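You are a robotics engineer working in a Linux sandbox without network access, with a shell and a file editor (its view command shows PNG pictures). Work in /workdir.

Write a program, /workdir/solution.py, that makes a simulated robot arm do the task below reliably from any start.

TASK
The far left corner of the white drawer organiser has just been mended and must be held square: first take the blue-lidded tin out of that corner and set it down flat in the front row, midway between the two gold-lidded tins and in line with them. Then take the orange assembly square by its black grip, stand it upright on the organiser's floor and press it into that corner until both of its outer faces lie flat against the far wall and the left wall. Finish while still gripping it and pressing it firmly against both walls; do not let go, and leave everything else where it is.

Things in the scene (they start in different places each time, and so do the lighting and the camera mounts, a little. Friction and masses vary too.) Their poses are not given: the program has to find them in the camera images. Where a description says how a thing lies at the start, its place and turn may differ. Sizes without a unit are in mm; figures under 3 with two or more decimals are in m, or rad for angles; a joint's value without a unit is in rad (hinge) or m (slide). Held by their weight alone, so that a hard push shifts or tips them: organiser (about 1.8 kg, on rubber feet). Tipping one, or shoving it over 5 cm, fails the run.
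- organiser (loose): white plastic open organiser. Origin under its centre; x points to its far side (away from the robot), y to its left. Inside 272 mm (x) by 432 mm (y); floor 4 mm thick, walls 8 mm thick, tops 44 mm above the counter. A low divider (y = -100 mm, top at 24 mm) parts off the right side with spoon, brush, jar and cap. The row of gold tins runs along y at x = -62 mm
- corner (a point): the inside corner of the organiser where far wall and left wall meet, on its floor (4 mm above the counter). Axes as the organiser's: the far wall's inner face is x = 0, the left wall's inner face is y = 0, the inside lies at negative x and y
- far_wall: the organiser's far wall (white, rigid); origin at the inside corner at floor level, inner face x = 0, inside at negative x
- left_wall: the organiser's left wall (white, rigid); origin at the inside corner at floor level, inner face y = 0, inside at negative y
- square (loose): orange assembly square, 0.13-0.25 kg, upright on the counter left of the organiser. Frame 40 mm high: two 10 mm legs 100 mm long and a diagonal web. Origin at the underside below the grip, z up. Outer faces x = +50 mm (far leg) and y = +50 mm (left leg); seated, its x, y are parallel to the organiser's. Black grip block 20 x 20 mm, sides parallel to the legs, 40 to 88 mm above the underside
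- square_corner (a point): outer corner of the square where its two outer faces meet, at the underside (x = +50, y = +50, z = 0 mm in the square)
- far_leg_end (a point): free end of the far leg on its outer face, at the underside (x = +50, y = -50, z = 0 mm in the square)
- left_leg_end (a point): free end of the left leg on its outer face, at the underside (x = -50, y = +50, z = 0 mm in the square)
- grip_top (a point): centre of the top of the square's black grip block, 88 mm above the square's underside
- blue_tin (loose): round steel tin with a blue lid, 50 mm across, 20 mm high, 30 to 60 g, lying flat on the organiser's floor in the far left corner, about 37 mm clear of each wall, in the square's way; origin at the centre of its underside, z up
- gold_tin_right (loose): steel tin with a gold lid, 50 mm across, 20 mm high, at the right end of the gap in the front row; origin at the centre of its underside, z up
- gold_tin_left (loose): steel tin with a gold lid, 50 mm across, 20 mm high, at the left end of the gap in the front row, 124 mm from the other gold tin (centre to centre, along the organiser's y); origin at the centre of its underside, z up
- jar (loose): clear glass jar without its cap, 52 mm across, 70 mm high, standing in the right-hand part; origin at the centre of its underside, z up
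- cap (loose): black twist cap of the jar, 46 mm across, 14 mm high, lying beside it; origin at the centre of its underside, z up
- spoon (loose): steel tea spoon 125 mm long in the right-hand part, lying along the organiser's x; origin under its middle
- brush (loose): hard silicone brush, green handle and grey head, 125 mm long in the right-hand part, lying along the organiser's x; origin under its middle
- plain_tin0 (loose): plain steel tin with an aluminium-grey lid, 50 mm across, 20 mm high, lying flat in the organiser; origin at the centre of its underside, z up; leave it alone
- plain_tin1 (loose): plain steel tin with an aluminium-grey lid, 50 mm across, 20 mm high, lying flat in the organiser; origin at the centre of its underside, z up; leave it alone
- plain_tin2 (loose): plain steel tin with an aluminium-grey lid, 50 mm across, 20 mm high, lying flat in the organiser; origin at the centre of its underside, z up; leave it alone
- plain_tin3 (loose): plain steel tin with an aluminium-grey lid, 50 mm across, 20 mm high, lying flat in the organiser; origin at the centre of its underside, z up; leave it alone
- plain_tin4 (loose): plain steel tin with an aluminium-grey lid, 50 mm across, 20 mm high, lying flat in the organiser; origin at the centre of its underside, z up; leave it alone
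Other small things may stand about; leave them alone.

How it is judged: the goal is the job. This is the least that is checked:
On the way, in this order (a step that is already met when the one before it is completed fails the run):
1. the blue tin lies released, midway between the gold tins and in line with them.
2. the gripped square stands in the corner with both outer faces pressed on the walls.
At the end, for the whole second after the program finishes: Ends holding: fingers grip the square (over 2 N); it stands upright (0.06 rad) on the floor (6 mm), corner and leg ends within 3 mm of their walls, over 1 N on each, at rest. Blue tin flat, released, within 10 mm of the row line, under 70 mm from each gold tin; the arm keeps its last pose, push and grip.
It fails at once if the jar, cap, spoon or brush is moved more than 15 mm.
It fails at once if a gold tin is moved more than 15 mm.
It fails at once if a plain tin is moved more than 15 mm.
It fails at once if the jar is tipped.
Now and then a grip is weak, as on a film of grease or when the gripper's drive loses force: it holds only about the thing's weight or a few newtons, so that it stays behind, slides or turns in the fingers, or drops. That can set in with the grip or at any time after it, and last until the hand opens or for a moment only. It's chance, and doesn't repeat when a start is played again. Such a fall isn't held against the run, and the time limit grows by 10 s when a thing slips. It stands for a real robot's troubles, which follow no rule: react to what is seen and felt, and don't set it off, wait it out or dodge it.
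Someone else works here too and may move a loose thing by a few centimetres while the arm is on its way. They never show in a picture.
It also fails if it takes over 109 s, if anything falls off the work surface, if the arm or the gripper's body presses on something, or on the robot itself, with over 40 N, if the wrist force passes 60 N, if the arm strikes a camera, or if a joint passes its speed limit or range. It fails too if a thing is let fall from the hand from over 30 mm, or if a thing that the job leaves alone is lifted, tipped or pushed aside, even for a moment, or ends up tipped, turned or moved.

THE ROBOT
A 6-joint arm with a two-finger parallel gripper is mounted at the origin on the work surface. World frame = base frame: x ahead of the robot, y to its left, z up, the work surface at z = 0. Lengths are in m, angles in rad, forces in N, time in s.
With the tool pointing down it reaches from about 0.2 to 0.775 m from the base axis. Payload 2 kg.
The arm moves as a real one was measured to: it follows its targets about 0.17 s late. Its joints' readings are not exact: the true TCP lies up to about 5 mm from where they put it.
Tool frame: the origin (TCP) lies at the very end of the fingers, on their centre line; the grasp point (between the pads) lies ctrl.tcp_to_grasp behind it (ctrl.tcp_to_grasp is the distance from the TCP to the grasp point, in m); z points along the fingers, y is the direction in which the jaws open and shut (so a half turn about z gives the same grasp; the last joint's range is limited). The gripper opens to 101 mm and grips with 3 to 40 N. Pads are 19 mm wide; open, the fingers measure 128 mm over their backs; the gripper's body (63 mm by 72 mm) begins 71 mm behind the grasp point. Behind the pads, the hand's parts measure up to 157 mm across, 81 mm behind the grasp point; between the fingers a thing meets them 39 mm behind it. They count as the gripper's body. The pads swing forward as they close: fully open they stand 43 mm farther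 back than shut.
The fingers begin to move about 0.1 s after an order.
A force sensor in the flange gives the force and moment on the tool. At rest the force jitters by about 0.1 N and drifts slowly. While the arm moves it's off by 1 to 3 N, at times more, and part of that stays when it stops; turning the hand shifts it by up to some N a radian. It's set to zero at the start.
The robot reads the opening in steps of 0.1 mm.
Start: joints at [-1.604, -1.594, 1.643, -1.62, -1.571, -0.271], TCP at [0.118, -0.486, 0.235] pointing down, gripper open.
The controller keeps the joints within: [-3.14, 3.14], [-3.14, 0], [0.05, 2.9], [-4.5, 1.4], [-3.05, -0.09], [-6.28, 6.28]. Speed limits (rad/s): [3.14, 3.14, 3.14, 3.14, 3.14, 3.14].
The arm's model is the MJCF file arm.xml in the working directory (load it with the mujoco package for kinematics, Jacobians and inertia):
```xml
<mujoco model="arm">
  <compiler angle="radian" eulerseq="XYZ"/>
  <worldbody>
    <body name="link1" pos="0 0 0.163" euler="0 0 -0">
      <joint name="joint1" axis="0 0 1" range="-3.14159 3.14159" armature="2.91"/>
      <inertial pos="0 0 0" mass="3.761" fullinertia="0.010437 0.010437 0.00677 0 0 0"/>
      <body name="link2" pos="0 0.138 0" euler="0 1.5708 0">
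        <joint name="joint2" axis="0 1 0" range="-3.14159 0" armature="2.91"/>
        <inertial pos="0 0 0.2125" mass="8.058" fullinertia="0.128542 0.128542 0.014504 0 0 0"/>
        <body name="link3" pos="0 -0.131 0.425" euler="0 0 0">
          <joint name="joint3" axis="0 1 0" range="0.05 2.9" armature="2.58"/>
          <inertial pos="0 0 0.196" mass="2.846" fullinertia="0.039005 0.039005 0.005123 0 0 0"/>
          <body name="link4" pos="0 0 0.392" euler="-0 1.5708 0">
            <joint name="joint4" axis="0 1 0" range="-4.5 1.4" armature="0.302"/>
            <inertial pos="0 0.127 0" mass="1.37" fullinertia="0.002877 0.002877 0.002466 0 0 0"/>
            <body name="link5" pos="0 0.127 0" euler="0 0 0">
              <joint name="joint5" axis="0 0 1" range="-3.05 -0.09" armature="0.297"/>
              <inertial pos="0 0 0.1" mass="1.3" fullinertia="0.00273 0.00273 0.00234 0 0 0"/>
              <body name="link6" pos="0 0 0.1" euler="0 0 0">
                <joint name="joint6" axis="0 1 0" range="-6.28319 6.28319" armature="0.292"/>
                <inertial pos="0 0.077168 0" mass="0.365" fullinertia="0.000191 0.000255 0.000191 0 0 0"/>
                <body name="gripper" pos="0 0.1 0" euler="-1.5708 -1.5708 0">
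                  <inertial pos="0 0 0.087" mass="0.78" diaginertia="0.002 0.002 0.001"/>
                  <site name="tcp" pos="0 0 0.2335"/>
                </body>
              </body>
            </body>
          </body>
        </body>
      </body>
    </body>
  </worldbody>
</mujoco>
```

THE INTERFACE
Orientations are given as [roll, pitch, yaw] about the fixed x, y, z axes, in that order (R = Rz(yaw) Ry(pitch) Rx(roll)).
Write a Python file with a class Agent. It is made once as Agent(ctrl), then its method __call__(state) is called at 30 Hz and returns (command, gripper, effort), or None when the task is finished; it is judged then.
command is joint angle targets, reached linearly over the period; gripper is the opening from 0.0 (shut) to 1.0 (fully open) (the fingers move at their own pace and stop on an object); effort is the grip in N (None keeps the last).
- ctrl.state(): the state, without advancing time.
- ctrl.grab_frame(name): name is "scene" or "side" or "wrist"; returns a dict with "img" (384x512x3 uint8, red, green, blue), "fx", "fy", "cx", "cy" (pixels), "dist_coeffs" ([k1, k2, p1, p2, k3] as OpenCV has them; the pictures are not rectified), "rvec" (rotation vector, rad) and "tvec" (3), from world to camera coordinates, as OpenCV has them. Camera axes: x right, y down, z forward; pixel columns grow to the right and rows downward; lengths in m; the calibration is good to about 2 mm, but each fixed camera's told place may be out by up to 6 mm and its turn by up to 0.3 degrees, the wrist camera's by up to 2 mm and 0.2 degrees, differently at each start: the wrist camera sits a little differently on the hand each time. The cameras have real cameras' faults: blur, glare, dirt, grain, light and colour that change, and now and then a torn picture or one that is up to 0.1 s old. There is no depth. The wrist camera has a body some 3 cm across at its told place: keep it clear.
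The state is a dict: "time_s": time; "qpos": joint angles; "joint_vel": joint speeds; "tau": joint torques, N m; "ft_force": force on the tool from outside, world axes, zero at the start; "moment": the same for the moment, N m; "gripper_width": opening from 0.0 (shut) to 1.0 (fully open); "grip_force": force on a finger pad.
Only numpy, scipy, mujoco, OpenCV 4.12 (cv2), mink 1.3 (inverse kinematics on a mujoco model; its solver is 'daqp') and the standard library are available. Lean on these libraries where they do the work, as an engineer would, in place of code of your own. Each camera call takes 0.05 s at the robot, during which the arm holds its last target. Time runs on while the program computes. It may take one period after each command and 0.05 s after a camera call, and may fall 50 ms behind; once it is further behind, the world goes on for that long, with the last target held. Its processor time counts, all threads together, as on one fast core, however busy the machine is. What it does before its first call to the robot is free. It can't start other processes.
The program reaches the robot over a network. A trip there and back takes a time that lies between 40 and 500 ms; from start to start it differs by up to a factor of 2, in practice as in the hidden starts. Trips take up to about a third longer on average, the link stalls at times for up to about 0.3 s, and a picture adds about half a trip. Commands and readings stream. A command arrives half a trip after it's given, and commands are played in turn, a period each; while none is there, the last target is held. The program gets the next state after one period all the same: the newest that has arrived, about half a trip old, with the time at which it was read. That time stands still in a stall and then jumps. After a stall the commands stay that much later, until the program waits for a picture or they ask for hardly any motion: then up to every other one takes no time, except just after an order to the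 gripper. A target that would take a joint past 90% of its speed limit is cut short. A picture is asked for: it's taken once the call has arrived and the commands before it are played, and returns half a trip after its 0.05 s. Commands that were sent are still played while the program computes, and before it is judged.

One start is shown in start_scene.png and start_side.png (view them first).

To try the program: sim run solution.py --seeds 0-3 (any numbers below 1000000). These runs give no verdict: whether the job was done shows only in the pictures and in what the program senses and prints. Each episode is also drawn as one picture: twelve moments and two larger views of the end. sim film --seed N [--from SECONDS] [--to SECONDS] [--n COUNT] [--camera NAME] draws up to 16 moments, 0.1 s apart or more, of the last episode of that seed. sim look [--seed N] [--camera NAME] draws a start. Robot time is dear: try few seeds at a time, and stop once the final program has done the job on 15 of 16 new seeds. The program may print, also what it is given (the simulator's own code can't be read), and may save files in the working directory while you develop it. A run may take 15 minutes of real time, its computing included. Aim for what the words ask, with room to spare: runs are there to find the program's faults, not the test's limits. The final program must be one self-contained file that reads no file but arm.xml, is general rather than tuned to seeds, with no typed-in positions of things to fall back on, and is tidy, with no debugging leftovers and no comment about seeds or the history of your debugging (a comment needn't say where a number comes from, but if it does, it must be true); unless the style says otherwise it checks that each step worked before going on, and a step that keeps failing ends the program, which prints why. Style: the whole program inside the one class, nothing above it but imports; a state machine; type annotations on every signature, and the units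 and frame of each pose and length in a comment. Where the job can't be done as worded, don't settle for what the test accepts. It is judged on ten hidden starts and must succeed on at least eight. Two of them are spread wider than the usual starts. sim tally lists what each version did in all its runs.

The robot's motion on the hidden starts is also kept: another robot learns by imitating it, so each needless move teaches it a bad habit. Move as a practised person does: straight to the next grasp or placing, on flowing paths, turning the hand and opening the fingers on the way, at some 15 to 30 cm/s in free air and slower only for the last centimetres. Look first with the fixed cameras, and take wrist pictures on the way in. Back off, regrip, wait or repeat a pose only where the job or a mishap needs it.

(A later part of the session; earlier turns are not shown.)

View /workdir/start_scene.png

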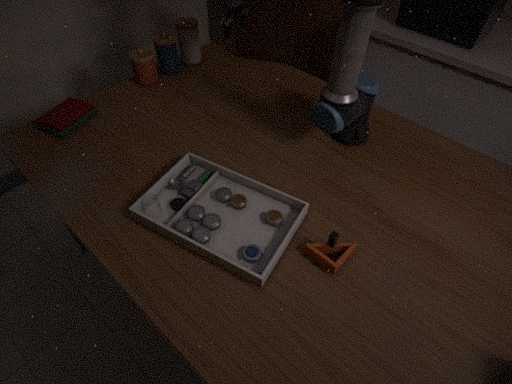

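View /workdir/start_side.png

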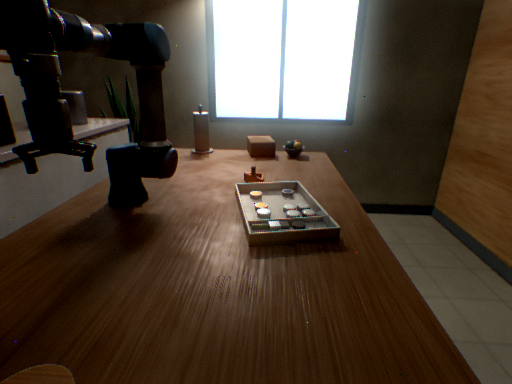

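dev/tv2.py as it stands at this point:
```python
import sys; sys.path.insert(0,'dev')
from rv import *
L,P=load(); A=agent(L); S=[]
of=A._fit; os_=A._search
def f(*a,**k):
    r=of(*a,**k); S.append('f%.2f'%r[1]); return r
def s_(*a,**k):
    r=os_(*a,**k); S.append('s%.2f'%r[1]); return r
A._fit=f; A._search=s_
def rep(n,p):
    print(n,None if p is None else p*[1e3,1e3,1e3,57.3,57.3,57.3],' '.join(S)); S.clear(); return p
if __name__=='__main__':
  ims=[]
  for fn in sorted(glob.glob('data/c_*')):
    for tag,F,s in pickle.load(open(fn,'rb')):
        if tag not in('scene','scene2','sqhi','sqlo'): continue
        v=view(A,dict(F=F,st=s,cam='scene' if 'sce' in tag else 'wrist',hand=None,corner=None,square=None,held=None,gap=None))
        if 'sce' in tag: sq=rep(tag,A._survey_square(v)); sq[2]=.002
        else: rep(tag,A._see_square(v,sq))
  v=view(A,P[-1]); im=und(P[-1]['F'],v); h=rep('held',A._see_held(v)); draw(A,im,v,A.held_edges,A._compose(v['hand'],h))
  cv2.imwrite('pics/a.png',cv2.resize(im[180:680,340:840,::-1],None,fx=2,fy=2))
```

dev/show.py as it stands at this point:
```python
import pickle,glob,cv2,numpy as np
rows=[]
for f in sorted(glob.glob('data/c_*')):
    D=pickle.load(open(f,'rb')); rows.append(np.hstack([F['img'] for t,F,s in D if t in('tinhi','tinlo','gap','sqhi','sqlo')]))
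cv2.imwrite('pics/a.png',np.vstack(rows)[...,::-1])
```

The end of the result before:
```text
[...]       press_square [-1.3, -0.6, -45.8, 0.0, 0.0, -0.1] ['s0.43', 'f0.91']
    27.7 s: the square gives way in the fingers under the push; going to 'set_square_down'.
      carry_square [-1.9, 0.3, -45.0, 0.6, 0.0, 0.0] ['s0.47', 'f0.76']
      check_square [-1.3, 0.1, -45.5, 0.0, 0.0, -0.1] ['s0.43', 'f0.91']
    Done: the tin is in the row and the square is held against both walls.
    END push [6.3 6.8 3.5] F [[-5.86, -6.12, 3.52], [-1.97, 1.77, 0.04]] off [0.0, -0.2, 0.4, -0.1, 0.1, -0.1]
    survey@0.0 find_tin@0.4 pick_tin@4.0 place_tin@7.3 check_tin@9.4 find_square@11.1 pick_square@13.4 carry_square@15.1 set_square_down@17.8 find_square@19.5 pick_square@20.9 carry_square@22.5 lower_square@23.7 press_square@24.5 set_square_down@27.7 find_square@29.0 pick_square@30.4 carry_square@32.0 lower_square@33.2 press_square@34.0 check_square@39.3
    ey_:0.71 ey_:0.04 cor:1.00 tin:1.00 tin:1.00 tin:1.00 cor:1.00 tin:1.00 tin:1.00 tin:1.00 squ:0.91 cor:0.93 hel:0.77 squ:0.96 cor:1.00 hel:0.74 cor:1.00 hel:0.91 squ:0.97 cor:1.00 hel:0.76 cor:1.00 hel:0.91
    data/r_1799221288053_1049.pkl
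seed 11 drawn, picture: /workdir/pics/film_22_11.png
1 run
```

```bash
cd /workdir; for s in $(seq 200 223); do sim look --seed $s --camera scene; done >> data/looks.txt; cat > dev/sv.py <<'E'
import sys; sys.path.insert(0,'dev')
from tv2 import *
F=pickle.load(open(sorted(glob.glob('data/p_*'))[0],'rb'))['scene'][0]; ims=[]
for l in open('data/looks.txt'):
    F['img']=cv2.imread(l.split()[1])[...,::-1].copy(); v=A._develop(F,None); S.clear(); c=A._survey_corner(v); q=A._survey_square(v)
    print(None if c is None else c[[0,1,5]],None if q is None else q[[0,1,5]],S[1],S[3::2])
    im=(255*(und(F,v)/255.)**.6).astype(np.uint8); draw(A,im,v,A.rim_edges,c); draw(A,im,v,A.square_edges,q); ims.append(cv2.resize(im[180:660,240:900],None,fx=.5,fy=.5,interpolation=cv2.INTER_AREA))
ims=ims[16:]; cv2.imwrite('pics/a.png',np.vstack([np.hstack(ims[i:i+6]) for i in range(0,24,6)])[...,::-1])
E
python dev/sv.py; sed -n '/- planning/,$p' solution.py
```

View /workdir/pics/a.png

```text
[ 0.73  0.04 -0.2 ] [0.41 0.31 0.05] s0.43 ['s0.60', 's0.59', 's0.05', 's0.03']
[ 0.65  0.14 -0.18] [ 0.51  0.3  -0.55] s0.63 ['s0.61', 's0.61', 's0.12', 's0.08']
[ 0.67  0.1  -0.08] [0.48 0.36 0.15] s0.42 ['s0.53', 's0.54', 's0.04', 's0.03']
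[ 0.69  0.09 -0.15] [0.46 0.33 0.05] s0.62 ['s0.61', 's0.08', 's0.10', 's0.07']
[0.61 0.23 0.18] [ 0.46  0.34 -0.25] s0.44 ['s0.48', 's0.48', 's0.03', 's0.03']
[0.7  0.17 0.1 ] [0.55 0.29 0.15] s0.37 ['s0.48', 's0.03', 's0.03', 's0.03']
[ 0.68  0.13 -0.23] [0.55 0.3  0.2 ] s0.64 ['s0.66', 's0.66', 's0.10', 's0.05']
[ 0.68  0.09 -0.23] [ 0.56  0.34 -0.15] s0.44 ['s0.67', 's0.67', 's0.11', 's0.07']
[ 0.7   0.13 -0.1 ] [ 0.5   0.34 -0.45] s0.35 ['s0.44', 's0.46', 's0.04', 's0.02']
[ 0.74  0.17 -0.12] [ 0.56  0.28 -0.65] s0.39 ['s0.50', 's0.50', 's0.10', 's0.09']
[ 0.68  0.11 -0.08] [0.36 0.35 0.  ] s0.65 ['s0.58', 's0.58', 's0.04', 's0.14']
[ 0.63  0.1  -0.05] [ 0.49  0.28 -0.6 ] s0.68 ['s0.60', 's0.60', 's0.06', 's0.19']
[ 0.73  0.09 -0.23] [0.37 0.32 0.25] s0.31 ['s0.54', 's0.55', 's0.05', 's0.05']
[ 0.64  0.06 -0.05] [0.47 0.4  0.3 ] s0.41 ['s0.68', 's0.66', 's0.20', 's0.20']
[ 0.67  0.06 -0.1 ] [0.41 0.28 0.15] s0.43 ['s0.72', 's0.71', 's0.18', 's0.07']
[ 0.73  0.06 -0.23] [ 0.46  0.43 -0.1 ] s0.42 ['s0.56', 's0.55', 's0.02', 's0.03']
[ 0.69  0.2  -0.03] [ 0.49  0.35 -0.35] s0.44 ['s0.60', 's0.59', 's0.07', 's0.05']
[0.66 0.09 0.08] [ 0.45  0.34 -0.1 ] s0.47 ['s0.50', 's0.49', 's0.23', 's0.07']
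[ 0.71 -0.02 -0.18] [0.43 0.35 0.35] s0.56 ['s0.70', 's0.69', 's0.48', 's0.05']
[0.66 0.15 0.18] [ 0.46  0.33 -0.1 ] s0.28 ['s0.43', 's0.44', 's0.03', 's0.05']
[ 0.67  0.13 -0.15] [ 0.45  0.34 -0.1 ] s0.49 ['s0.58', 's0.57', 's0.19', 's0.12']
[ 0.64 -0.01 -0.25] [0.51 0.4  0.2 ] s0.58 ['s0.76', 's0.75', 's0.55', 's0.04']
[ 0.66  0.09 -0.15] [0.57 0.26 0.2 ] s0.42 ['s0.68', 's0.70', 's0.13', 's0.28']
[0.69 0.13 0.18] [0.47 0.4  0.05] s0.43 ['s0.60', 's0.61', 's0.13', 's0.14']
[0.66 0.07 0.02] [0.43 0.31 0.7 ] s0.39 ['s0.61', 's0.10', 's0.10', 's0.09']
[ 0.69  0.1  -0.35] [0.53 0.33 0.  ] s0.33 ['s0.61', 's0.60', 's0.12', 's0.12']
[0.63 0.22 0.15] [0.43 0.38 0.25] s0.45 ['s0.59', 's0.59', 's0.19', 's0.09']
[0.65 0.16 0.03] [0.44 0.4  0.2 ] s0.43 ['s0.62', 's0.62', 's0.06', 's0.19']
[0.68 0.09 0.  ] [ 0.43  0.34 -0.15] s0.43 ['s0.67', 's0.66', 's0.09', 's0.09']
[0.71 0.02 0.  ] [0.52 0.41 0.55] s0.35 ['s0.60', 's0.59', 's0.05', 's0.16']
[0.7  0.06 0.23] [0.52 0.33 0.  ] s0.36 ['s0.50', 's0.50', 's0.05', 's0.03']
[0.64 0.11 0.  ] [ 0.49  0.37 -0.6 ] s0.32 ['s0.51', 's0.52', 's0.16', 's0.16']
[0.65 0.12 0.03] [ 0.42  0.28 -0.2 ] s0.55 ['s0.53', 's0.54', 's0.24', 's0.20']
[0.67 0.15 0.12] [0.49 0.3  0.2 ] s0.37 ['s0.58', 's0.58', 's0.18', 's0.05']
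[ 0.63  0.06 -0.15] [ 0.59  0.3  -0.5 ] s0.40 ['s0.48', 's0.48', 's0.07', 's0.06']
[0.65 0.04 0.23] [ 0.47  0.28 -0.3 ] s0.32 ['s0.37', 's0.36', 's0.02', 's0.03']
[ 0.7   0.18 -0.15] [ 0.5   0.32 -0.4 ] s0.46 ['s0.54', 's0.53', 's0.15', 's0.06']
[ 0.65  0.11 -0.25] [0.53 0.3  0.1 ] s0.65 ['s0.81', 's0.82', 's0.52', 's0.11']
[0.59 0.09 0.1 ] [0.5  0.31 0.25] s0.50 ['s0.69', 's0.66', 's0.10', 's0.09']
[ 0.67  0.13 -0.05] [0.44 0.33 0.05] s0.40 ['s0.71', 's0.71', 's0.09', 's0.10']
    # ------------------------------------------------------------------ planning

    def _sidestep(self) -> np.ndarray:
        """Shift (m, along x and y) of a viewpoint after repeated failed looks, to get past a glint."""
        shifts = [(0.0, 0.0), (0.0, 0.0), (-0.03, -0.01), (0.02, 0.01), (-0.04, 0.01)]
        return np.array(shifts[self.misses % len(shifts)])

    def _tin_hold(self) -> float:
        """Height (m) of the TCP above a gripped tin's underside, with the fingertips 6 mm up."""
        return 0.006 - self._setback(self.TIN_WIDTH)

    def _roomy_turn(self) -> float:
        """Least turn (rad) from the organiser's axes that keeps the open fingers off walls and gold tins."""
        tin = self._relative(self.corner, self.tin)[:2]
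        golds = self.gap[:2] + [[0, -self.ROW_GAP / 2], [0, self.ROW_GAP / 2]]
        jaw = self.TIN_OPENING / 2
        fingers = np.array([(side * x, y) for side in (-1, 1) for x in (jaw, jaw + 0.0135)
                            for y in (-0.01, 0, 0.01)])  # m, hand frame

        def merit(turn: float) -> float:
            points = tin + fingers @ Rotation.from_euler("z", turn).as_matrix()[:2, :2].T
            to_golds = np.linalg.norm(points[:, None] - golds, axis=2).min() - self.TIN_WIDTH / 2
            room = min(-points.max(), points[:, 0].min() + self.INSIDE[0], to_golds)
            return min(room, 0.006) - 1e-4 * abs(turn)

        return max(np.linspace(-np.pi / 2, np.pi / 2, 13), key=merit)

    def _inside(self, pose: np.ndarray) -> bool:
        """Whether a world pose lies over the organiser's floor."""
        place = self._relative(self.corner, pose)[:2]
        return bool(np.all((place < 0) & (place > -np.array(self.INSIDE))))

    def _seat(self, clear: float, height: float) -> np.ndarray:
        """World pose of the square `clear` (m) of both walls and `height` (m) above the floor."""
        return self._shift(self.corner, -self.LEG / 2 - clear, -self.LEG / 2 - clear, height)

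    def _hand_for(self, square: np.ndarray) -> np.ndarray:
        """World pose of the upright hand that brings the gripped square's frame to a world pose."""
        top = self._shift(self.held, z=self.FRAME_HEIGHT) * [1, 1, 1, 0, 0, 1]  # hand frame
        return self._pose(self._matrix(self._shift(square, z=self.FRAME_HEIGHT)) @ np.linalg.inv(self._matrix(top)))

    def _sits_well(self) -> bool:
        """Whether the square is gripped firmly, upright and well within the pads."""
        return (self._firm() and abs(self.held[3]) < 0.035 and abs(self.held[1]) < 0.007
                and abs(self.held[2] + self.SQUARE_HOLD) < 0.008)

    # ------------------------------------------------------------------ motion

    def _command(self) -> tuple[np.ndarray, float, float]:
        """The command that takes the arm to `self.hand`."""
        self.task.set_target(mink.SE3.from_matrix(self._matrix(self.hand) @ self.TOOL_IN_HAND))
        for _ in range(2):
            self.arm.integrate_inplace(mink.solve_ik(self.arm, [self.task], 1.0, "daqp", limits=self.limits), 1.0)
        return self.arm.q, self.opening / self.FULL_OPENING, self.effort

    def _measured_hand(self) -> np.ndarray:
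        """World pose of the hand frame according to the newest joint readings."""
        self.gauge.update(self.state["qpos"])
        return self._pose(self.gauge.get_transform_frame_to_world("tcp", "site").as_matrix() @ self.TOOL_IN_HAND)

    def _wrench(self) -> np.ndarray:
        """Smoothed force (N) and moment about the flange (N m) on the tool, world axes."""
        return np.mean(self.wrenches, axis=0)

    def _push(self) -> np.ndarray:
        """How hard (N) the gripped square pushes on the far wall, the left wall and the floor.

        The sideways forces are read twice, directly and from the moment, which wanders less.
        """
        force, moment = (self._wrench() - self.tare).reshape(2, 3) @ self._matrix(self.corner)[:3, :3]
        sideways = (np.array([moment[1], -moment[0]]) / self.WALL_LEVER - force[:2]) / 2
        return np.r_[sideways, force[2]]

    def _width(self) -> float:
        """Measured jaw opening (m)."""
        return self.state["gripper_width"] * self.FULL_OPENING

    def _holds(self, width: float) -> bool:
        """Whether the jaws stand on something of that width (m)."""
        return abs(self._width() - width) < 0.004

    def _firm(self) -> bool:
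        """Whether the jaws stand on the square's grip with their full force."""
        return self._holds(self.GRIP_WIDTH) and self.state["grip_force"] > 0.6 * self.SQUARE_GRIP

    def _compliance(self) -> np.ndarray:
        """How far (m/N, world axes) the TCP's target must move for each newton of push."""
        turn = self.arm.get_transform_frame_to_world("tcp", "site").rotation().as_matrix()
        jacobian = turn @ self.arm.get_frame_jacobian("tcp", "site")[:3]
        return jacobian / self.JOINT_STIFFNESS @ jacobian.T + np.eye(3) / self.GRIP_STIFFNESS

    def _trajectory(self, waypoints: list[np.ndarray], speed: float, creep: float, blend: float) -> np.ndarray:
        """Hand poses, one per period, from the present one through world poses to the last.

        Corners are rounded over `blend` (m), the speed stays below `speed` (m/s), and the last
        `creep` (m) are done slowly.
        """
        scale = np.r_[1.0, 1.0, 1.0, [self.TURN_ARM] * 3]
        knots = np.array([self.hand, *waypoints])
        knots[:, 3:] = np.unwrap(knots[:, 3:], axis=0)
        knots *= scale
        curve, t = [knots[:1]], np.linspace(0, 1, 20)[:, None]
        for before, here, after in zip(knots, knots[1:], knots[2:]):
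            entry, leave = (here + (other - here) * min(0.5, blend / (np.linalg.norm(other - here) + 1e-9))
                            for other in (before, after))
            curve.append((1 - t) ** 2 * entry + 2 * t * (1 - t) * here + t ** 2 * leave)
        curve = np.vstack([*curve, knots[-1:]])
        along = np.r_[0, np.cumsum(np.linalg.norm(np.diff(curve, axis=0), axis=1))]
        if along[-1] < 1e-4:
            return knots[-1:] / scale

        s, step = np.linspace(0, along[-1], int(along[-1] / 0.002) + 4, retstep=True)
        path = np.column_stack([np.interp(s, along, axis) for axis in curve.T])
        bend = np.linalg.norm(np.gradient(np.gradient(path, step, axis=0), step, axis=0), axis=1)
        limit = np.minimum(speed, np.sqrt(self.ACCELERATION / (bend + 1e-6)))
        limit[s > s[-1] - creep] = min(speed, self.CREEP)
        limit[[0, -1]] = 0.0
        pace = np.sqrt(np.min(limit ** 2 + 2 * self.ACCELERATION * np.abs(s[:, None] - s), axis=1))
        times = np.r_[0, np.cumsum(2 * step / (pace[1:] + pace[:-1]))]
        ticks = np.arange(-self.PERIOD, times[-1] + 3 * self.PERIOD, self.PERIOD)
        poses = np.column_stack([np.interp(ticks, times, axis) for axis in path.T])
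        return uniform_filter1d(poses, 5, axis=0, mode="nearest") / scale

    def _move(self, waypoints: list[np.ndarray], speed: float = SPEED, creep: float = 0.0, blend: float = 0.04,
              sound: Callable[[], bool] = lambda: True) -> Steps:
        """Move through world poses and tell whether the end was reached.

        The move ends early if the grip is no longer `sound`, or if something blocks the way; the hand
        then goes back to where that was felt.
        """
        for pose in self._trajectory(waypoints, speed, creep, blend):
            if not sound():
                return False
            measured = self._measured_hand()
            ahead = self.hand[:3] - measured[:3]
            if -self._wrench()[:3] @ ahead > self.BUMP * max(np.linalg.norm(ahead), 0.002):
                for back in self._trajectory([measured], self.SPEED, 0.0, 0.0):
                    self.hand = back
                    yield self._command()
                return False
            self.hand = pose
            yield self._command()
        return True

    def _travel(self, goal: np.ndarray, opening: float | None = None) -> Steps:
        """Take the empty hand to a high world pose, rising out of whatever it is in first."""
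        self.opening = opening or self.opening
        path = [goal]
        if self.hand[2] < goal[2] - 0.03:
            path.insert(0, np.r_[self.hand[:2], goal[2] - 0.03, self.hand[3:]])
        yield from self._move(path)

    def _wait(self, seconds: float, until: Callable[[], bool] = lambda: False) -> Steps:
        """Hold still for that long, or until the condition is met; tell whether it was."""
        for _ in range(round(seconds / self.PERIOD)):
            if until():
                return True
            yield self._command()
        return until()

    def _grip(self, width: float, effort: float) -> Steps:
        """Close on a thing of that width (m) with `effort` (N), again if the force fails to come."""
        for _ in range(3):
            self.opening, self.effort = width - 0.012, effort
            yield from self._wait(2.0, lambda: self._width() < width + 0.004)
            strong = yield from self._wait(0.5, lambda: self.state["grip_force"] > 0.6 * effort)
            if strong or not self._holds(width):
                return self._holds(width)
            yield from self._release(width + 0.012)
        return False

    def _release(self, opening: float) -> Steps:
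        """Open the jaws to `opening` (m) and wait until they are clear of what they held."""
        clear = min(self._width() + 0.006, opening - 0.002)
        self.opening = opening
        yield from self._wait(1.5, lambda: self._width() > clear)

    # ------------------------------------------------------------------ pictures

    def _look(self, camera: str) -> dict:
        """Take a picture and prepare it for the searches."""
        frame = self.ctrl.grab_frame(camera)
        self.wrenches.clear()
        self._read(self.ctrl.state())
        if camera != "wrist":
            return self._develop(frame, None)
        to_camera = np.eye(4)
        to_camera[:3] = np.c_[cv2.Rodrigues(np.asarray(frame["rvec"], float))[0], frame["tvec"]]
        hand = self._measured_hand()
        self.tool_to_camera = to_camera @ self._matrix(hand) @ self.TOOL_IN_HAND
        return self._develop(frame, self._width()) | {"hand": hand}

    def _look_from_wrist(self) -> Steps:
        """Let the arm run out, then take a wrist picture."""
        yield from self._wait(0.2)
        return self._look("wrist")

    # ------------------------------------------------------------------ geometry

    @staticmethod
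    def _matrix(pose: np.ndarray) -> np.ndarray:
        """4x4 transform of a pose (or of each row of poses)."""
        pose = np.asarray(pose, float)
        out = np.zeros(pose.shape[:-1] + (4, 4))
        out[..., :3, :3] = Rotation.from_euler("xyz", pose[..., 3:]).as_matrix()
        out[..., :3, 3] = pose[..., :3]
        out[..., 3, 3] = 1.0
        return out

    @staticmethod
    def _pose(matrix: np.ndarray) -> np.ndarray:
        """Pose of a 4x4 transform."""
        return np.r_[matrix[:3, 3], Rotation.from_matrix(matrix[:3, :3]).as_euler("xyz")]

    def _shift(self, pose: np.ndarray, x: float = 0.0, y: float = 0.0, z: float = 0.0) -> np.ndarray:
        """The pose moved by x, y, z (m) along its own axes."""
        return np.r_[(self._matrix(pose) @ [x, y, z, 1.0])[:3], pose[3:]]

    def _relative(self, frame: np.ndarray, pose: np.ndarray) -> np.ndarray:
        """A world pose expressed in the axes of another world pose."""
        return self._pose(np.linalg.inv(self._matrix(frame)) @ self._matrix(pose))

    def _compose(self, frame: np.ndarray, pose: np.ndarray) -> np.ndarray:
        """World pose of a pose that is given in the axes of `frame`."""
        return self._pose(self._matrix(frame) @ self._matrix(pose))
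< truncated lines 266-293 >
... self._outline(
            [(out, right), (out, out), (near, out), (near, right), (out, right)],
            self.RIM - self.FLOOR, self.RIM, 0.008)
        turns = np.linspace(0, 2 * np.pi, 25)
        self.lid_edges = self._outline(
            list(self.LID_RADIUS * np.c_[np.cos(turns), np.sin(turns)]), self.TIN_HEIGHT, 0.0, 1.0)
        half, inner, web = self.LEG / 2, self.LEG / 2 - 0.010, 0.0045 * np.sqrt(2)
        legs = [(inner, -half), (half, -half), (half, half), (-half, half), (-half, inner)]
        web_out = ([(-0.036, 0.036 - web), (-0.016, 0.016 - web)], [(0.016 - web, -0.016), (0.036 - web, -0.036)])
        web_in = ([(0.036, web - 0.036), (0.016, web - 0.016)], [(web - 0.016, 0.016), (web - 0.036, 0.036)])
        legs_in = [(-0.028, inner), (inner, inner), (inner, -0.028)]
        leg_end = [(inner + 0.0015, -half), (half - 0.0015, -half)]
        # The frame's silhouette for the far camera, its top face for the near one.
        self.square_edges = np.vstack(
            [self._outline(chain, self.FRAME_HEIGHT, self.FRAME_HEIGHT, 0.004) for chain in (legs, *web_out, *web_in)])
        self.top_edges = np.vstack(
            [self._outline(chain, self.FRAME_HEIGHT, 0.0, 0.004) for chain in (legs, legs_in, *web_out, *web_in)])
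        # Gripped, little of it shows, so the edges that tell its slide and swing count extra.
        self.held_edges = np.vstack([
            self.top_edges,
            self._outline([(-0.008, 0.0096), (0.008, 0.0096)], self.GRIP_TOP - 0.0007, 0.0, 0.001),
            self._outline(leg_end, self.FRAME_HEIGHT, 0.0, 0.0007),
            self._outline(leg_end, self.FRAME_HEIGHT, self.FRAME_HEIGHT, 0.001),
            self._outline(web_out[1], self.FRAME_HEIGHT, self.FRAME_HEIGHT, 0.003),
            self._outline([(0.006, half), (-0.020, half)], self.FRAME_HEIGHT, 0.0, 0.002)])
        for edges in (self.top_edges, self.held_edges):
            edges[:, :3] += 0.0003 * edges[:, 3:6]  # the orange looks this much wider than it is

    def _develop(self, frame: dict, width: float | None) -> dict:
        """Undistort a camera frame and derive one contrast map for each kind of thing.

        `width` is the jaw opening (m) for a wrist picture, whose view the hand partly blocks.
        """
        lens = np.array([[frame["fx"], 0, frame["cx"]], [0, frame["fy"], frame["cy"]], [0, 0, 1.0]])
        turn = cv2.Rodrigues(np.asarray(frame["rvec"], float))[0]
        image = cv2.medianBlur(frame["img"], 3).astype(np.float32)
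        image = cv2.undistort(image, lens, np.asarray(frame["dist_coeffs"], float))
        red, green, blue = cv2.split(cv2.GaussianBlur(image, (0, 0), 1.0) / image.mean())
        gold = (red - blue) / (red + blue + 0.3)
        view = {
            "project": lens @ np.c_[turn, frame["tvec"]],
            "eye": -turn.T @ frame["tvec"],  # m, world
            "white": blue - 0.5 * red, "orange": red - 1.3 * green + 0.3 * blue,
            "face": red - 0.4 * (green + blue), "gold": gold, "blue": -gold,
            "clear": np.zeros(red.shape, np.float32),
        }
        view["clear"][6:-6, 6:-6] = 1.0
        if width is not None:
            self._mask_hand(view, lens, width)
        return view

    def _mask_hand(self, view: dict, lens: np.ndarray, width: float) -> None:
        """Blank out the part of a wrist picture that the hand covers at an opening (m)."""
        jaw, tip = width / 2, -self._setback(width)
        # Convex parts as (y, z) outlines in m in the tool frame, each with its half depth along x.
        parts = [(0.011, [(jaw - 0.002, tip + 0.001), (jaw + 0.015, tip + 0.001),
                          (jaw + 0.015, tip - 0.040), (jaw - 0.002, tip - 0.032)]),
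                 (0.010, [(jaw + 0.004, tip - 0.034), (jaw + 0.020, tip - 0.034),
                          (0.015, -0.110), (0.003, -0.098)]),
                 (0.017, [(jaw + 0.014, tip - 0.042), (jaw + 0.026, tip - 0.042), (jaw + 0.030, tip - 0.056),
                          (0.030, -0.110), (0.010, -0.104)]),
                 (0.019, [(0.0, -0.099), (0.028, -0.099), (0.036, -0.150), (0.0, -0.150)])]
        for depth, outline in parts:
            for side in (-1, 1):
                points = np.array([(x, side * y, z, 1.0) for y, z in outline for x in (-depth, depth)])
                pixels = points @ (lens @ self.tool_to_camera[:3]).T
                hull = cv2.convexHull((pixels[:, :2] / pixels[:, 2:]).round().astype(np.int32))
                cv2.fillConvexPoly(view["clear"], hull, 0.0)

    @staticmethod
    def _pixels(view: dict, matrix: np.ndarray, points: np.ndarray) -> np.ndarray:
        """Image positions (px) of points (m) given in the frame with that object-to-world transform."""
        flat = points.reshape(-1, 1, 3).astype(np.float32, copy=False)
        return cv2.perspectiveTransform(flat, view["project"] @ matrix).reshape(points.shape[:-1] + (2,))

    @staticmethod
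    def _sample(image: np.ndarray, pixels: np.ndarray, outside: float = 0.0) -> np.ndarray:
        """Image values at a two-dimensional array of positions (px)."""
        return cv2.remap(image, np.ascontiguousarray(pixels, np.float32), None, cv2.INTER_LINEAR,
                         borderValue=outside)

    @staticmethod
    def _silhouette(view: dict, matrix: np.ndarray, edges: np.ndarray) -> np.ndarray:
        """Points (m, object frame) on the silhouette: a face turned to the camera ends at its foot."""
        eye = matrix[:3, :3].T @ (view["eye"] - matrix[:3, 3])
        facing = np.sum((eye - edges[:, :3]) * edges[:, 3:6], axis=1) > 0
        return edges[:, :3] - np.outer(facing * edges[:, 6], [0, 0, 1])

    def _search(self, view: dict, colour: str, edges: np.ndarray, turns: list[np.ndarray],
                reach: tuple[float, float], step: float) -> tuple[np.ndarray, float]:
        """Best world pose and its score on a grid round each pose of `turns`.

        The grid spans +-`reach` (m) along the pose's own x and y, `step` (m) apart. The score is
        the mean contrast across the model's edges.
        """
        axes = [step * np.arange(-round(r / step), round(r / step) + 1) for r in reach]
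        shifts = np.stack(np.meshgrid(*axes, [0.0]), -1).reshape(-1, 3).astype(np.float32)
        across = 0.8 * step * edges[:, 3:6]
        spread = np.tile(shifts, len(edges))
        contrast_map = np.where(view["clear"] > 0, view[colour] / self.CONTRAST[colour], np.nan)
        best_pose, best_score = turns[0], -np.inf
        for pose in turns:
            matrix = self._matrix(pose)
            points = self._silhouette(view, matrix, edges)
            grids = (spread + (points + side * across).astype(np.float32).ravel() for side in (-1, 1))
            inner, outer = (
                self._sample(contrast_map, self._pixels(view, matrix, grid.reshape(len(shifts), -1, 3)), np.nan)
                for grid in grids)
            scores = np.tanh(cv2.patchNaNs(inner - outer, 0.0)).mean(axis=1)
            if scores.max() > best_score:
                best_pose, best_score = self._shift(pose, *shifts[scores.argmax()]), float(scores.max())
        return best_pose, best_score

    def _fit(self, view: dict, colour: str, edges: np.ndarray, pose: np.ndarray,
             slack: tuple[float, ...]) -> tuple[np.ndarray, float]:
        """Pull a world pose onto the picture's edges; also give the share of edges that agree.

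        `slack` is the expected error (m, rad) of each pose component in the object's own axes;
        components with zero slack stay as they are.
        """
        start, free = self._matrix(pose), np.flatnonzero(slack)
        spread = np.diag(slack)[:, free]
        change, share = np.zeros(len(free)), 0.0
        for radius, soft in ((6.0, 2.5), (4.0, 1.5), (2.5, 1.0)):  # px
            matrix = start @ self._matrix(spread @ change)
            points = self._silhouette(view, matrix, edges)
            pixels = self._pixels(view, matrix, points)
            tangent = self._pixels(view, matrix, points + 0.002 * np.cross([0, 0, 1], edges[:, 3:6])) - pixels
            normal = np.c_[-tangent[:, 1], tangent[:, 0]] / np.linalg.norm(tangent, axis=1, keepdims=True)
            offsets = np.arange(-radius, radius + 0.01, 0.25)
            probes = pixels[:, None] + offsets[:, None] * normal[:, None]
            contrast = (self._sample(view[colour], probes - normal[:, None])
                        - self._sample(view[colour], probes + normal[:, None]))
            seen = self._sample(view["clear"], probes).min(axis=1) > 0.99
            used = seen & (contrast.max(axis=1) > 0.15 * self.CONTRAST[colour])
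            if used.sum() < 12:
                return pose, 0.0
            peak = np.maximum(contrast[used] - 0.8 * contrast[used].max(axis=1, keepdims=True), 0)
            found = pixels[used] + (peak @ offsets / peak.sum(axis=1))[:, None] * normal[used]
            model = np.c_[points[used], np.ones(used.sum())].T

            def misfit(guess: np.ndarray) -> np.ndarray:
                image = view["project"] @ start @ self._matrix(spread @ guess) @ model
                gaps = np.sum(((image[:2] / image[2]).T - found) * normal[used], axis=1)  # px
                return np.r_[soft * np.tanh(gaps / soft), guess]  # stray edges count for little

            result = least_squares(misfit, change, xtol=1e-3, ftol=1e-3, max_nfev=15)
            change = result.x
            agree = edges[used, 3:5][np.abs(result.fun[:used.sum()]) < soft * np.tanh(1.2 / soft)]
            pinned = np.linalg.eigvalsh(agree.T @ agree)[0] > 3  # edges run both ways
            share = pinned * len(agree) / seen.sum()
        return self._pose(start @ self._matrix(spread @ change)), float(share)

    @staticmethod
    def _turned(pose: np.ndarray, span: float, step: float) -> list[np.ndarray]:
        """Copies of a world pose turned about the vertical by up to +-`span`, `step` apart (rad)."""
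        count = round(span / step)
        return [pose + [0, 0, 0, 0, 0, step * k] for k in range(-count, count + 1)]

    def _survey_corner(self, view: dict) -> np.ndarray | None:
        """World pose of the organiser's corner, sought all over the space ahead of the robot."""
        edges = self.rim_edges[::4].copy()
        edges[:, :2] += np.array(self.INSIDE) / 2
        middle = np.array([np.mean(self.REACH), 0, self.FLOOR, 0, 0, 0])
        pose, _ = self._search(view, "white", edges, self._turned(middle, 0.8, 0.1), (0.28, 0.36), 0.016)
        pose, score = self._search(view, "white", edges, self._turned(pose, 0.1, 0.025), (0.02, 0.02), 0.005)
        return self._shift(pose, self.INSIDE[0] / 2, self.INSIDE[1] / 2) if score > 0.2 else None

    def _survey_square(self, view: dict) -> np.ndarray | None:
        """World pose of the square, sought among the most orange spots within reach."""
        x, y = np.mgrid[0.1:0.8:0.005, -0.3:0.8:0.005]  # m, world
        points = np.stack([x, y, np.full_like(x, self.FRAME_HEIGHT / 2)], -1)
        orange = self._sample(view["orange"], self._pixels(view, np.eye(4), points))
        spots = cv2.GaussianBlur(orange, (0, 0), 4) - cv2.GaussianBlur(orange, (0, 0), 10)
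        spots[(np.hypot(x, y) < self.REACH[0]) | (np.hypot(x, y) > self.REACH[1])] = -np.inf
        found = []
        for _ in range(4):
            spot = points.reshape(-1, 3)[spots.argmax()]
            spots[np.hypot(x - spot[0], y - spot[1]) < 0.07] = -np.inf
            turns = self._turned(np.r_[spot[:2], 0, 0, 0, 0], np.pi, 0.2)
            pose, _ = self._search(view, "orange", self.square_edges[::2], turns, (0.04, 0.04), 0.008)
            found.append(self._search(view, "orange", self.square_edges, self._turned(pose, 0.2, 0.05),
                                      (0.01, 0.01), 0.005))
        pose, score = max(found, key=lambda item: item[1])
        return pose if score > 0.1 else None

    def _see_corner(self, view: dict) -> np.ndarray | None:
        """World pose of the organiser's corner in a wrist picture, near where it was last seen.

        A torn picture breaks the walls' lines, so nearly all of them must fit; after repeated
        failed looks the search is wider and allows for a dirty lens.
        """
        reach, needed = (0.045, 0.8) if self.misses < 2 else (0.09, 0.55)  # m, share of the edges
        pose, _ = self._search(view, "white", self.rim_edges[::2], self._turned(self.corner, 0.15, 0.025),
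                               (reach, reach), 0.004)
        pose, share = self._fit(view, "white", self.rim_edges, pose, (0.01, 0.01, 0.004, 0, 0, 0.05))
        return pose if share > needed else None

    def _see_tin(self, view: dict, colour: str, near: np.ndarray,
                 reach: tuple[float, float]) -> np.ndarray | None:
        """World pose of a tin with that lid lying flat within `reach` (m) of the world pose `near`."""
        pose, score = self._search(view, colour, self.lid_edges, [near], reach, 0.003)
        pose, share = self._fit(view, colour, self.lid_edges, pose, (0.005, 0.005, 0, 0, 0, 0))
        return pose if score > 0.25 and share > 0.55 else None

    def _see_square(self, view: dict, near: np.ndarray) -> np.ndarray | None:
        """World pose of the standing square in a wrist picture, round the world pose `near`."""
        pose, _ = self._search(view, "face", self.top_edges[::2], self._turned(near, np.pi, 0.15),
                               (0.06, 0.06), 0.006)
        pose, _ = self._search(view, "face", self.top_edges, self._turned(pose, 0.15, 0.03),
                               (0.009, 0.009), 0.003)
        pose, share = self._fit(view, "face", self.top_edges, pose, (0.01, 0.01, 0, 0, 0, 0.1))
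        return pose if share > 0.5 else None

    def _see_gap(self, view: dict) -> np.ndarray | None:
        """Pose midway between the two gold tins, in the corner frame."""
        left = self._see_tin(view, "gold", self._shift(self.corner, self.ROW_X, -0.075), (0.03, 0.05))
        if left is None:
            return None
        right = self._see_tin(view, "gold", self._shift(left, y=-self.ROW_GAP), (0.006, 0.006))
        return None if right is None else self._relative(self.corner, (left + right) / 2)

    def _see_held(self, view: dict) -> np.ndarray | None:
        """Pose of the gripped square in the hand frame; it can slide and swing between the pads."""
        pads = self._shift(view["hand"], z=self.ctrl.tcp_to_grasp)
        hang = self.SQUARE_HOLD + self.ctrl.tcp_to_grasp  # m, from the pads' centre to the underside
        turns = [self._shift(self._compose(pads, np.array([0, 0, 0, swing, 0, 0])), z=-hang - slide)
                 for swing in np.arange(-0.6, 0.31, 0.05) for slide in np.arange(-0.006, 0.037, 0.006)]
        pose, _ = self._search(view, "face", self.held_edges, turns, (0.003, 0.009), 0.003)
        pose, share = self._fit(view, "face", self.held_edges, pose, (0.002, 0.005, 0.005, 0.05, 0, 0.004))
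        return self._relative(view["hand"], pose) if share > 0.45 else None
```

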